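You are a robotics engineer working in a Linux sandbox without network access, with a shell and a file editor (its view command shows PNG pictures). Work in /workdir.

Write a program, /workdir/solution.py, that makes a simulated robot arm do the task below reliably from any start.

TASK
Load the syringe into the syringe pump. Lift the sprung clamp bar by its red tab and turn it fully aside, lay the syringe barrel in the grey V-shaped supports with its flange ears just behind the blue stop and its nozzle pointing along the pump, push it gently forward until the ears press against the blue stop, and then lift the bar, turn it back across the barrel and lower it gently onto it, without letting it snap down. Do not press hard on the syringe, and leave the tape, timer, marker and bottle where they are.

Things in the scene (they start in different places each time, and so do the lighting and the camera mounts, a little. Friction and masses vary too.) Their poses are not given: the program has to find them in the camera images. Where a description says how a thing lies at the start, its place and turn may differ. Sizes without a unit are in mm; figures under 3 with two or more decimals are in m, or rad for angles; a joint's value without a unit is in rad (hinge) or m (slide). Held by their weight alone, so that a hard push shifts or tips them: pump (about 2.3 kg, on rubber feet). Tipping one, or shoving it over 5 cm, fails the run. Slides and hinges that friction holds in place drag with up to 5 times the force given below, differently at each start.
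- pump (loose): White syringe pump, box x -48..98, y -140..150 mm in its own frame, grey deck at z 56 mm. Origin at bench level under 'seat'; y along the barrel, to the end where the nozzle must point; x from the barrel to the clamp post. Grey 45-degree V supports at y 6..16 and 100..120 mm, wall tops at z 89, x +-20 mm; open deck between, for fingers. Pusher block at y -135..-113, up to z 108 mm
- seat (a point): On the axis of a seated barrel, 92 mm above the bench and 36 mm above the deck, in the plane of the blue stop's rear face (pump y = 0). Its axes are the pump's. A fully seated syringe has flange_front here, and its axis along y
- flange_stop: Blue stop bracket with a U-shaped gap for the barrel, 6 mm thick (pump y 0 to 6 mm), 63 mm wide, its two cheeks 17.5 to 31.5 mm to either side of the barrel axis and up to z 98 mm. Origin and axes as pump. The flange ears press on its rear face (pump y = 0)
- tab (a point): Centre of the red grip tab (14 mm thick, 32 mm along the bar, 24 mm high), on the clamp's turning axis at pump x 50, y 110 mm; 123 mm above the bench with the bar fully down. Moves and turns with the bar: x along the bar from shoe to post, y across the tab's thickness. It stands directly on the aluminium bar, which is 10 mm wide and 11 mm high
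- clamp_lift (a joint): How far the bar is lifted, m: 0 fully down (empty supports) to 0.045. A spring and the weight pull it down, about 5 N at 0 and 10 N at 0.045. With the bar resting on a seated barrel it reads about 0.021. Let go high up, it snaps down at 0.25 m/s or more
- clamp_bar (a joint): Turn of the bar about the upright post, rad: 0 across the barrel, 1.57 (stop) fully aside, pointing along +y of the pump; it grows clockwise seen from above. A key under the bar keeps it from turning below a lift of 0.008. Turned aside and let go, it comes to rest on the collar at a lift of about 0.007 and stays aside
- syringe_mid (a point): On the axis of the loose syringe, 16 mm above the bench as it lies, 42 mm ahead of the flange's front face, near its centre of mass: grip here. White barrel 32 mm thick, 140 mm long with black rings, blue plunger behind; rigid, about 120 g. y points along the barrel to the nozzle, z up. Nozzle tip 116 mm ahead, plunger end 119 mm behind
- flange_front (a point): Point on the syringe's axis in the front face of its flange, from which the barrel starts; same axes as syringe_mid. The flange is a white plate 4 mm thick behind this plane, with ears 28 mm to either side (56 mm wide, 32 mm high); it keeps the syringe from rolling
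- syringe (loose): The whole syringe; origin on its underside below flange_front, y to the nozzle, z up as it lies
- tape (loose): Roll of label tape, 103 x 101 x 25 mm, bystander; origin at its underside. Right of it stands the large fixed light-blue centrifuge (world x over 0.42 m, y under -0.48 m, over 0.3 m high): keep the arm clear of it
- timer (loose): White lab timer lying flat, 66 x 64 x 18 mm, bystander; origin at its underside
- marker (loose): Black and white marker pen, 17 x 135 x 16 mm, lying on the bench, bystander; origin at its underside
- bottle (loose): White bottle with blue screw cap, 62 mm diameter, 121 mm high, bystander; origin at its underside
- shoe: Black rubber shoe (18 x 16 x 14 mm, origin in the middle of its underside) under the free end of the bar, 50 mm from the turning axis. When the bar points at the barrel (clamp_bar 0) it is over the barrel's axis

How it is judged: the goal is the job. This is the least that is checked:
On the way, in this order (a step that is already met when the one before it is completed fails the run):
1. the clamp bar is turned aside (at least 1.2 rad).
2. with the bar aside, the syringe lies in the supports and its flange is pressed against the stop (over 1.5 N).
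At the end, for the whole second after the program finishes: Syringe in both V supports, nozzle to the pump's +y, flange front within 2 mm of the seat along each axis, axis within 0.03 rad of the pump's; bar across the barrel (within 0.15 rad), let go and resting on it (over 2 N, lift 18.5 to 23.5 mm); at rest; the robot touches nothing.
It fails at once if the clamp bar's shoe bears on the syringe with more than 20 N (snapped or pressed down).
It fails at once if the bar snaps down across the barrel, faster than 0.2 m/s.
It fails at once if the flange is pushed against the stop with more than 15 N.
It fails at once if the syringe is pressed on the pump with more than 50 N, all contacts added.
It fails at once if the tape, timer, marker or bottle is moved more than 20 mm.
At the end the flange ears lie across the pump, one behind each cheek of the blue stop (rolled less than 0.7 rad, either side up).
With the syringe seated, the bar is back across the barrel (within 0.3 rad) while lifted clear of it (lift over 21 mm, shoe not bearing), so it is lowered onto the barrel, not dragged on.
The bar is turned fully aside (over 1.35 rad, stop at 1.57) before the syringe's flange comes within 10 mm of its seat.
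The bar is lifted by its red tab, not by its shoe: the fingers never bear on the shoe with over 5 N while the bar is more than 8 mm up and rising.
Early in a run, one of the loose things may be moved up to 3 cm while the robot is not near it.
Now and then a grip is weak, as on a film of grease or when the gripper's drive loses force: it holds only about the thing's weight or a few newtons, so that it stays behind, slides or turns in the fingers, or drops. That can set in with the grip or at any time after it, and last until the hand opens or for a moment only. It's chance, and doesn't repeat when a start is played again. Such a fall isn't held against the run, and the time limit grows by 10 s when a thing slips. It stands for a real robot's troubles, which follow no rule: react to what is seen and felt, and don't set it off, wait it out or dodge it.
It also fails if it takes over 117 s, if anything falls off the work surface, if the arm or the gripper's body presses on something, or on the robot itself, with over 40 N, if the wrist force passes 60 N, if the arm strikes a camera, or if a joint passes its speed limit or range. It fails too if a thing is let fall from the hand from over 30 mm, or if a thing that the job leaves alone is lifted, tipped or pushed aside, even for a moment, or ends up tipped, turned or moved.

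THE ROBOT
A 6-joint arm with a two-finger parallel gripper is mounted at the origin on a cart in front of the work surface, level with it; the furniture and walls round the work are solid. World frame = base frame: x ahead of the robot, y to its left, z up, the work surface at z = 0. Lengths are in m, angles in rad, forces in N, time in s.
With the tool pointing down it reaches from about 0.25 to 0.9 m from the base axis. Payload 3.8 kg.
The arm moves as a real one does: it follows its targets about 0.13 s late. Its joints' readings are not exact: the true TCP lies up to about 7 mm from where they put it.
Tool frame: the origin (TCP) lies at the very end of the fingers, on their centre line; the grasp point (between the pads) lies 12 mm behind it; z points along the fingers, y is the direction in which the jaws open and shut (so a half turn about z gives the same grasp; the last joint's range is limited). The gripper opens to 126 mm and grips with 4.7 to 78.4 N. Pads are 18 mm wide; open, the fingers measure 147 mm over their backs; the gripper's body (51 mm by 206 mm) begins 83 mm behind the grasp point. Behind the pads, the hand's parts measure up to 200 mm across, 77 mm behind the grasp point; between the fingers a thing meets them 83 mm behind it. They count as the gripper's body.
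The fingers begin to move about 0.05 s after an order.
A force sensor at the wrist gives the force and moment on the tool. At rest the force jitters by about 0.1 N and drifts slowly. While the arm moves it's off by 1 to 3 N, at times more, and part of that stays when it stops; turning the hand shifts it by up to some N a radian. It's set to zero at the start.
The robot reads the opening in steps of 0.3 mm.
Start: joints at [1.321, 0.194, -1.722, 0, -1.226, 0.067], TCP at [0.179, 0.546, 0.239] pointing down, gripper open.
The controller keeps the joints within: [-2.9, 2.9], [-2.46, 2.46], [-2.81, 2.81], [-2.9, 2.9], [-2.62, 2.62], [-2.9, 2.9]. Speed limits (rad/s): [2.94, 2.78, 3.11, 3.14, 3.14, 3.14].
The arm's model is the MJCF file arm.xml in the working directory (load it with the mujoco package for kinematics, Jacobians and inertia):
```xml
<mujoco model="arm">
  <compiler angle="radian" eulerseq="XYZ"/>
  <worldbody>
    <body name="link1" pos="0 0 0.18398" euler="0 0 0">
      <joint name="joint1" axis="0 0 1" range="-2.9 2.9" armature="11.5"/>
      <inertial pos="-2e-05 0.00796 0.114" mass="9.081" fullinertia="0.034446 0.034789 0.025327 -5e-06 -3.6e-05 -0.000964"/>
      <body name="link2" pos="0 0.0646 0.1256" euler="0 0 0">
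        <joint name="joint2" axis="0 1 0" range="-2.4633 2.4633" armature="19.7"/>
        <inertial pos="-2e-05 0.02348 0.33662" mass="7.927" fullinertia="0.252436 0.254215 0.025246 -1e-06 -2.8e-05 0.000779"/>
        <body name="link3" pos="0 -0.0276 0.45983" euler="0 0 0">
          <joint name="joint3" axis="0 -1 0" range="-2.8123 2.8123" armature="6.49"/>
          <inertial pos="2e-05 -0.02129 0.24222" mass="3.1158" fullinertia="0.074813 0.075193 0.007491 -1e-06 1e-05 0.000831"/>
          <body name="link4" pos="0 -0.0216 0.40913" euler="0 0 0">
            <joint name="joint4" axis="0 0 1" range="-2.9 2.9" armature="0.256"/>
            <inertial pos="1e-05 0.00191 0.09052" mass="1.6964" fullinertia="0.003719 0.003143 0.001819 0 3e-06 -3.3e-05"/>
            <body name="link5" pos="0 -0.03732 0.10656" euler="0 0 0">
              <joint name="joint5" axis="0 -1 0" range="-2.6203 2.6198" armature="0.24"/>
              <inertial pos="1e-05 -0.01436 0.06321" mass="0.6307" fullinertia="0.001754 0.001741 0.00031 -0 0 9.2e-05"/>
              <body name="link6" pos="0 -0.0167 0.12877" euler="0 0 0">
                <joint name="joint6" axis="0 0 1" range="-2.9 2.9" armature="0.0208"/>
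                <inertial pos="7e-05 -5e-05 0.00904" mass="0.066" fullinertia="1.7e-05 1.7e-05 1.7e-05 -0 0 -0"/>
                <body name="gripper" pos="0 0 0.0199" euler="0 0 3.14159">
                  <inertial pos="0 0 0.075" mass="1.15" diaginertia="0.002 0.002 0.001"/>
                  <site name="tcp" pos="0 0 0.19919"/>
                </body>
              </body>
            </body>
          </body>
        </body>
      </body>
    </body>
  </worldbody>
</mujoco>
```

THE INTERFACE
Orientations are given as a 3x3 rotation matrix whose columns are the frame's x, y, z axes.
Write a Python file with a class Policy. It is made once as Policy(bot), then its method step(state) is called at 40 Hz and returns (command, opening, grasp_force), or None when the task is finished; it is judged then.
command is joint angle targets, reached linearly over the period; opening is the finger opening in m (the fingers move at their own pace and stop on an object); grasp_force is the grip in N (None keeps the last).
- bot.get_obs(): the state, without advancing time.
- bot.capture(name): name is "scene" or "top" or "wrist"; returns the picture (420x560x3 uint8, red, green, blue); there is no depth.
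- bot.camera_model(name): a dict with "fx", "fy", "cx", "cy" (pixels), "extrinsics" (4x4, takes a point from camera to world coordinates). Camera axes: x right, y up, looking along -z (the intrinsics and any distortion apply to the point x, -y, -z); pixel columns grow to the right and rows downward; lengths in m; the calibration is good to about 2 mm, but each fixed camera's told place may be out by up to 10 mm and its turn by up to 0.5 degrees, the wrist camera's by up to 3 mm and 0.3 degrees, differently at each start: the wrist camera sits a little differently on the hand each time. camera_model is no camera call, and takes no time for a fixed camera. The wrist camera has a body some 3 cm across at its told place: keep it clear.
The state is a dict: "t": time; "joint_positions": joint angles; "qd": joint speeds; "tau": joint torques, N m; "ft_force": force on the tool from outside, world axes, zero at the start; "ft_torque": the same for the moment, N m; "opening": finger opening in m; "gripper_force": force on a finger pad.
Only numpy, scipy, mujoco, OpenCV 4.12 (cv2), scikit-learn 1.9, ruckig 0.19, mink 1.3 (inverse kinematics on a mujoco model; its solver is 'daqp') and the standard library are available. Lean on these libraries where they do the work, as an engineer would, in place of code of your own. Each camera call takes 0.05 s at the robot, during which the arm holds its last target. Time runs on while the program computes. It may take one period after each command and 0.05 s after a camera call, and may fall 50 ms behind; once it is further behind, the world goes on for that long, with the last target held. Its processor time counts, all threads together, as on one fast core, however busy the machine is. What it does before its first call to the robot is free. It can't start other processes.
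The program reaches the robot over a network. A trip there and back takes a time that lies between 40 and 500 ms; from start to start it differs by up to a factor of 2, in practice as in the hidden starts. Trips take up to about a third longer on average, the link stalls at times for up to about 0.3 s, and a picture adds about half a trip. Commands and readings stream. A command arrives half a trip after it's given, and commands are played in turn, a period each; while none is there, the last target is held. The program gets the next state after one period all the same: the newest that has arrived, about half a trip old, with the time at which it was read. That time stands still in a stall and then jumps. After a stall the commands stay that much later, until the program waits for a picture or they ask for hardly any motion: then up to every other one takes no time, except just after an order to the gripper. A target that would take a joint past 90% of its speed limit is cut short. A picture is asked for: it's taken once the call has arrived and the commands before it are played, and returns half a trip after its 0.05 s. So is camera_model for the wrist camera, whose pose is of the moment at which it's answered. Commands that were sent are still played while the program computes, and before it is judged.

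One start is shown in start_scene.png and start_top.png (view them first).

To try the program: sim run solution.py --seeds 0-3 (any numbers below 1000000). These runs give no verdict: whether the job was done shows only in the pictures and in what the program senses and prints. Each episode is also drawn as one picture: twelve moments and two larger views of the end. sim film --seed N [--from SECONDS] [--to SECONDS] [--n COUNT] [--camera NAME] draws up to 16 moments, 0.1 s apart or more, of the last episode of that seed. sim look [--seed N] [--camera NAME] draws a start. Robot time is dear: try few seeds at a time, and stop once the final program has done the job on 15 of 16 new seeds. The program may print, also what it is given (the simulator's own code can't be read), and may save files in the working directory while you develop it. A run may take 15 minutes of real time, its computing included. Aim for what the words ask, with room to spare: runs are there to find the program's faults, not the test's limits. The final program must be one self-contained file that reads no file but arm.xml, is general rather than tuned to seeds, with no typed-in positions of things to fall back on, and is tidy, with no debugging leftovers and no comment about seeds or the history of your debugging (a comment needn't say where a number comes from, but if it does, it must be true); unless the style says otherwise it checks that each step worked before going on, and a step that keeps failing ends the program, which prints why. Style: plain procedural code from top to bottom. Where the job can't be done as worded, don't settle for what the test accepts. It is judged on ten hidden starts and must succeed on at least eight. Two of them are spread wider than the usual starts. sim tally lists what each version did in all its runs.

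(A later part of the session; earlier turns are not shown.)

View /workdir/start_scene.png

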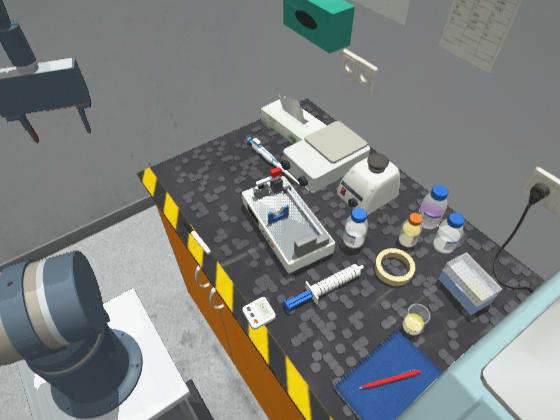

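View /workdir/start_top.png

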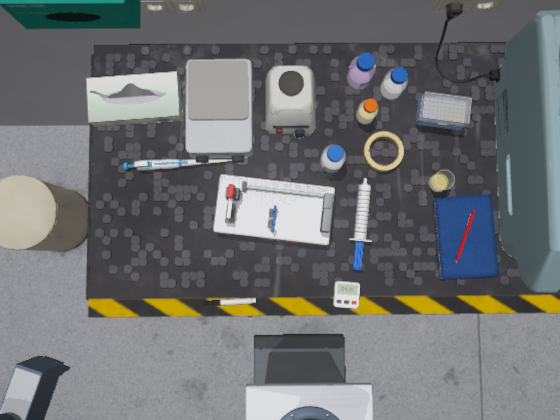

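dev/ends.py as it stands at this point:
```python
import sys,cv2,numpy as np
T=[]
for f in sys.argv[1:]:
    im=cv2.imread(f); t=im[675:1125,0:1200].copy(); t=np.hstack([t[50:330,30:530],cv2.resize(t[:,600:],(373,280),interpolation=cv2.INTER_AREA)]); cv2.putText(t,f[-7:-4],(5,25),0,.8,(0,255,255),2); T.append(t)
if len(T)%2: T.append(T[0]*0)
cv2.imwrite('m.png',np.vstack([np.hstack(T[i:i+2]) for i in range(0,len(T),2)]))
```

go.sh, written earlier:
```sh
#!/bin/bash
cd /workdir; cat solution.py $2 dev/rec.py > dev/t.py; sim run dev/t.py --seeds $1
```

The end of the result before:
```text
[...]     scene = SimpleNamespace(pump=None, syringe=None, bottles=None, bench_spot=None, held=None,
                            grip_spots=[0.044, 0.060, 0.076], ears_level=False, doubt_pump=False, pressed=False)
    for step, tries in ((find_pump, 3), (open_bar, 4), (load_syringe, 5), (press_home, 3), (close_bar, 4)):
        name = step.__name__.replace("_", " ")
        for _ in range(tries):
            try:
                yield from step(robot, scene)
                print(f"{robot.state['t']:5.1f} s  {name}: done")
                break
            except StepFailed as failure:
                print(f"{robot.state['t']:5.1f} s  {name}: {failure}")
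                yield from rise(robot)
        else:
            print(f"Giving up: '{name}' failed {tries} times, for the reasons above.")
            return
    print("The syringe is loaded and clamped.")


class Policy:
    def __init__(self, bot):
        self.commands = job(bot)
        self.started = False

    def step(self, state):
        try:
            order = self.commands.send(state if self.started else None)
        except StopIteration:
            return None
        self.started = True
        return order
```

View /workdir/pics/film_57_123.png

```bash
cd /workdir && python dev/ends.py pics/film_57_122.png pics/film_57_124.png pics/film_57_125.png pics/film_57_126.png; cat dev/go.sh; ls dev; cat dev/tr.py; cat dev/show.py; cat dev/rec*.py 2>/dev/null | head -80
```

View /workdir/m.png

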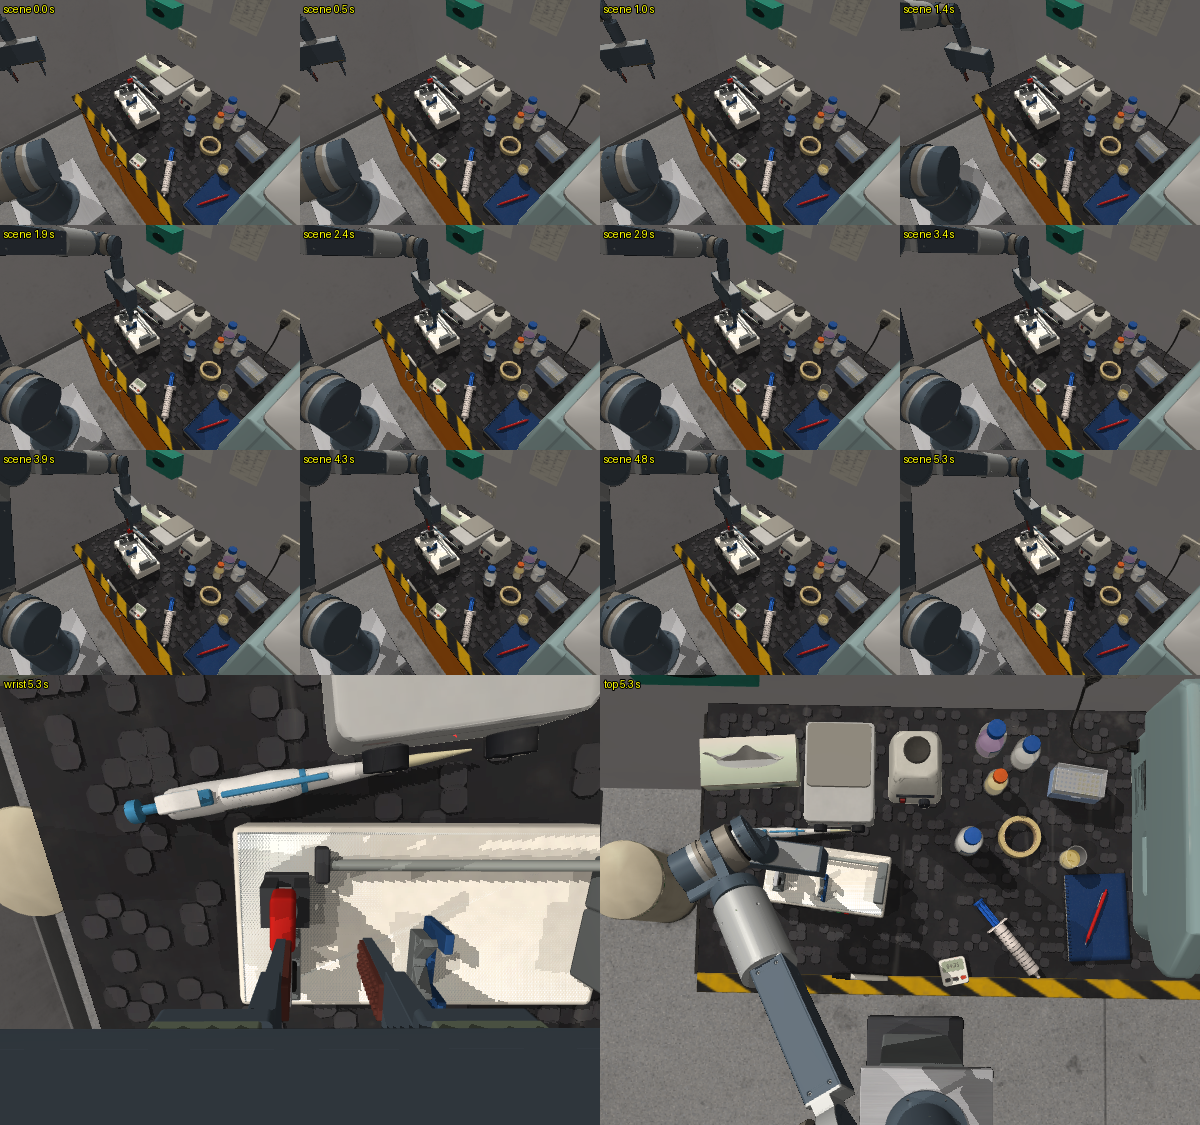

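```text
#!/bin/bash
cd /workdir; cat solution.py $2 dev/rec.py > dev/t.py; sim run dev/t.py --seeds $1
alias.py
base.py
basin.py
cal.py
cal2.py
clut.py
clut2.py
core.py
dist.py
ear.py
ed.py
ends.py
exp1.py
fit1.py
fit2.py
go.sh
ident.py
ident2.py
inj.tmpl
inj_a.py
inj_b.py
inj_c.py
land.py
latch.py
off1.py
old_beside.py
pit.py
probe0.py
probe1.py
pz.py
rec.py
s3.py
short.py
show.py
stress.py
stress2.py
t.py
t_a.py
t_b.py
t_c.py
thr.py
tilt.py
tj.py
tr.py
v1.py
v2.py
v3.py
vis.py
with_prints.py
import sys; sys.path.insert(0,'dev')
from show import *
np.set_printoptions(precision=1,suppress=True,linewidth=200,floatmode='fixed',sign=' ')
rec=load(sys.argv[1]); t0,t1,k=float(sys.argv[2]),float(sys.argv[3]),int(sys.argv[4]); yaw=float(sys.argv[5]) if len(sys.argv)>5 else 0
R=place(yaw=yaw)[:3,:3]; L=[l for l in rec['log'] if t0<=l[2]['t']<=t1]; o=None
for i in range(0,len(L)-k,k):
    n,c,s=L[i]; T=base.fk(c[0]); M=base.fk(s['joint_positions'])
    if o is None: o=T[:3,3].copy()
    F=np.mean([l[2]['ft_force'] for l in L[i:i+k]],0); Q=np.mean([l[2]['ft_torque'] for l in L[i:i+k]],0)
    print('%.2f'%s['t'],'cmd',(T[:3,3]-o)@R*1000,'meas',(M[:3,3]-o)@R*1000,'yaw %.3f'%(np.arctan2(M[1,0],M[0,0])-yaw),'F',F@R,'M(cNm)',Q@R*100,'o %.1f g %.1f'%(s['opening']*1000,s['gripper_force']),' '.join(n[-2:]))
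import sys,pickle,glob,os; sys.path[:0]=['dev','.']
from solution import *
import base
np.set_printoptions(precision=4,suppress=True,linewidth=200)
def views(rec):
    m,s=rec['models']['wrist']; X=inv(base.fk(s['joint_positions'])@TOOL_IN_HAND)@m['extrinsics']; out=[]; cal=False
    for p in rec['pics']:
        if p['name']=='wrist':
            h=base.fk(p['s']['joint_positions'])@TOOL_IN_HAND; v=make_view(p['im'],m,h@X,h,p['s']['opening'])
            if not cal: X=calibrated_mount(v); v.camera=h@X; cal=True
        else: t=rec['models'][p['name']][0]; v=make_view(p['im'],t,t['extrinsics'])
        v.im=p['im']; v.t=p['s']['t']; out.append(v)
    return out
def load(a): return pickle.load(open(a if a!='last' else max(glob.glob('data/r_*.pkl'),key=os.path.getmtime),'rb'))
def paint(v,over=True):
    im=v.im[...,::-1].copy()
    if over:
        for pts,c in((v.lines,(255,0,255)),(v.red_outline,(0,255,255)),(v.blue_outline,(0,255,0))):
            q=np.clip(pts.round().astype(int),0,[559,419]); im[q[:,1],q[:,0]]=c
    return cv2.putText(im,'%.1f'%v.t,(5,410),0,.7,(255,255,255),2)
def sheet(ims):
    n=4 if len(ims)>12 else 3 if len(ims)>4 else 2
    while len(ims)%n: ims.append(ims[0]*0)
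    M=np.vstack([np.hstack(ims[k:k+n]) for k in range(0,len(ims),n)])
    if n==2: M=cv2.resize(M,None,fx=1.6,fy=1.6,interpolation=cv2.INTER_CUBIC)
    if n==4: M=cv2.resize(M,None,fx=.8,fy=.8,interpolation=cv2.INTER_AREA)
    cv2.imwrite('m.png',M)
if __name__=='__main__':
    V=views(load(sys.argv[1]))
    if len(sys.argv)>2 and sys.argv[2]!='all': V=[V[int(i)] for i in sys.argv[2].split(',')]
    sheet([paint(v,len(sys.argv)>3) for v in V])

import pickle as _pk, time as _tm, sys as _sys
_P=Policy
class _Bot:
    def __init__(s,b,rec): s.b=b; s.rec=rec
    def get_obs(s): return s.b.get_obs()
    def camera_model(s,n):
        m=s.b.camera_model(n); s.rec['models'][n]=(m,s.b.get_obs()); return m
    def capture(s,n):
        im=s.b.capture(n); s.rec['pics'].append(dict(name=n,im=im,s=s.b.get_obs())); return im
class Policy:
    def __init__(s,bot):
        np.set_printoptions(precision=4,suppress=True,linewidth=170)
        s.rec=dict(models={},pics=[],log=[]); s.p=_P(_Bot(bot,s.rec)); s.name=None
    def step(s,st):
        try: c=s.p.step(st)
        except Exception:
            import traceback; print(traceback.format_exc()); c=None
        g=s.p.commands; names=[]
        while g is not None and g.gi_frame is not None: names.append(f'{g.gi_code.co_name}:{g.gi_frame.f_lineno}'); g=g.gi_yieldfrom
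        if c is not None: s.rec['log'].append((names,c,st))
        if c is None or (st['t']>114 and s.name is None):
            s.name='data/r_%d.pkl'%(_tm.time()*10%1e7); _pk.dump(s.rec,open(s.name,'wb')); print('saved',s.name)
        return c
```

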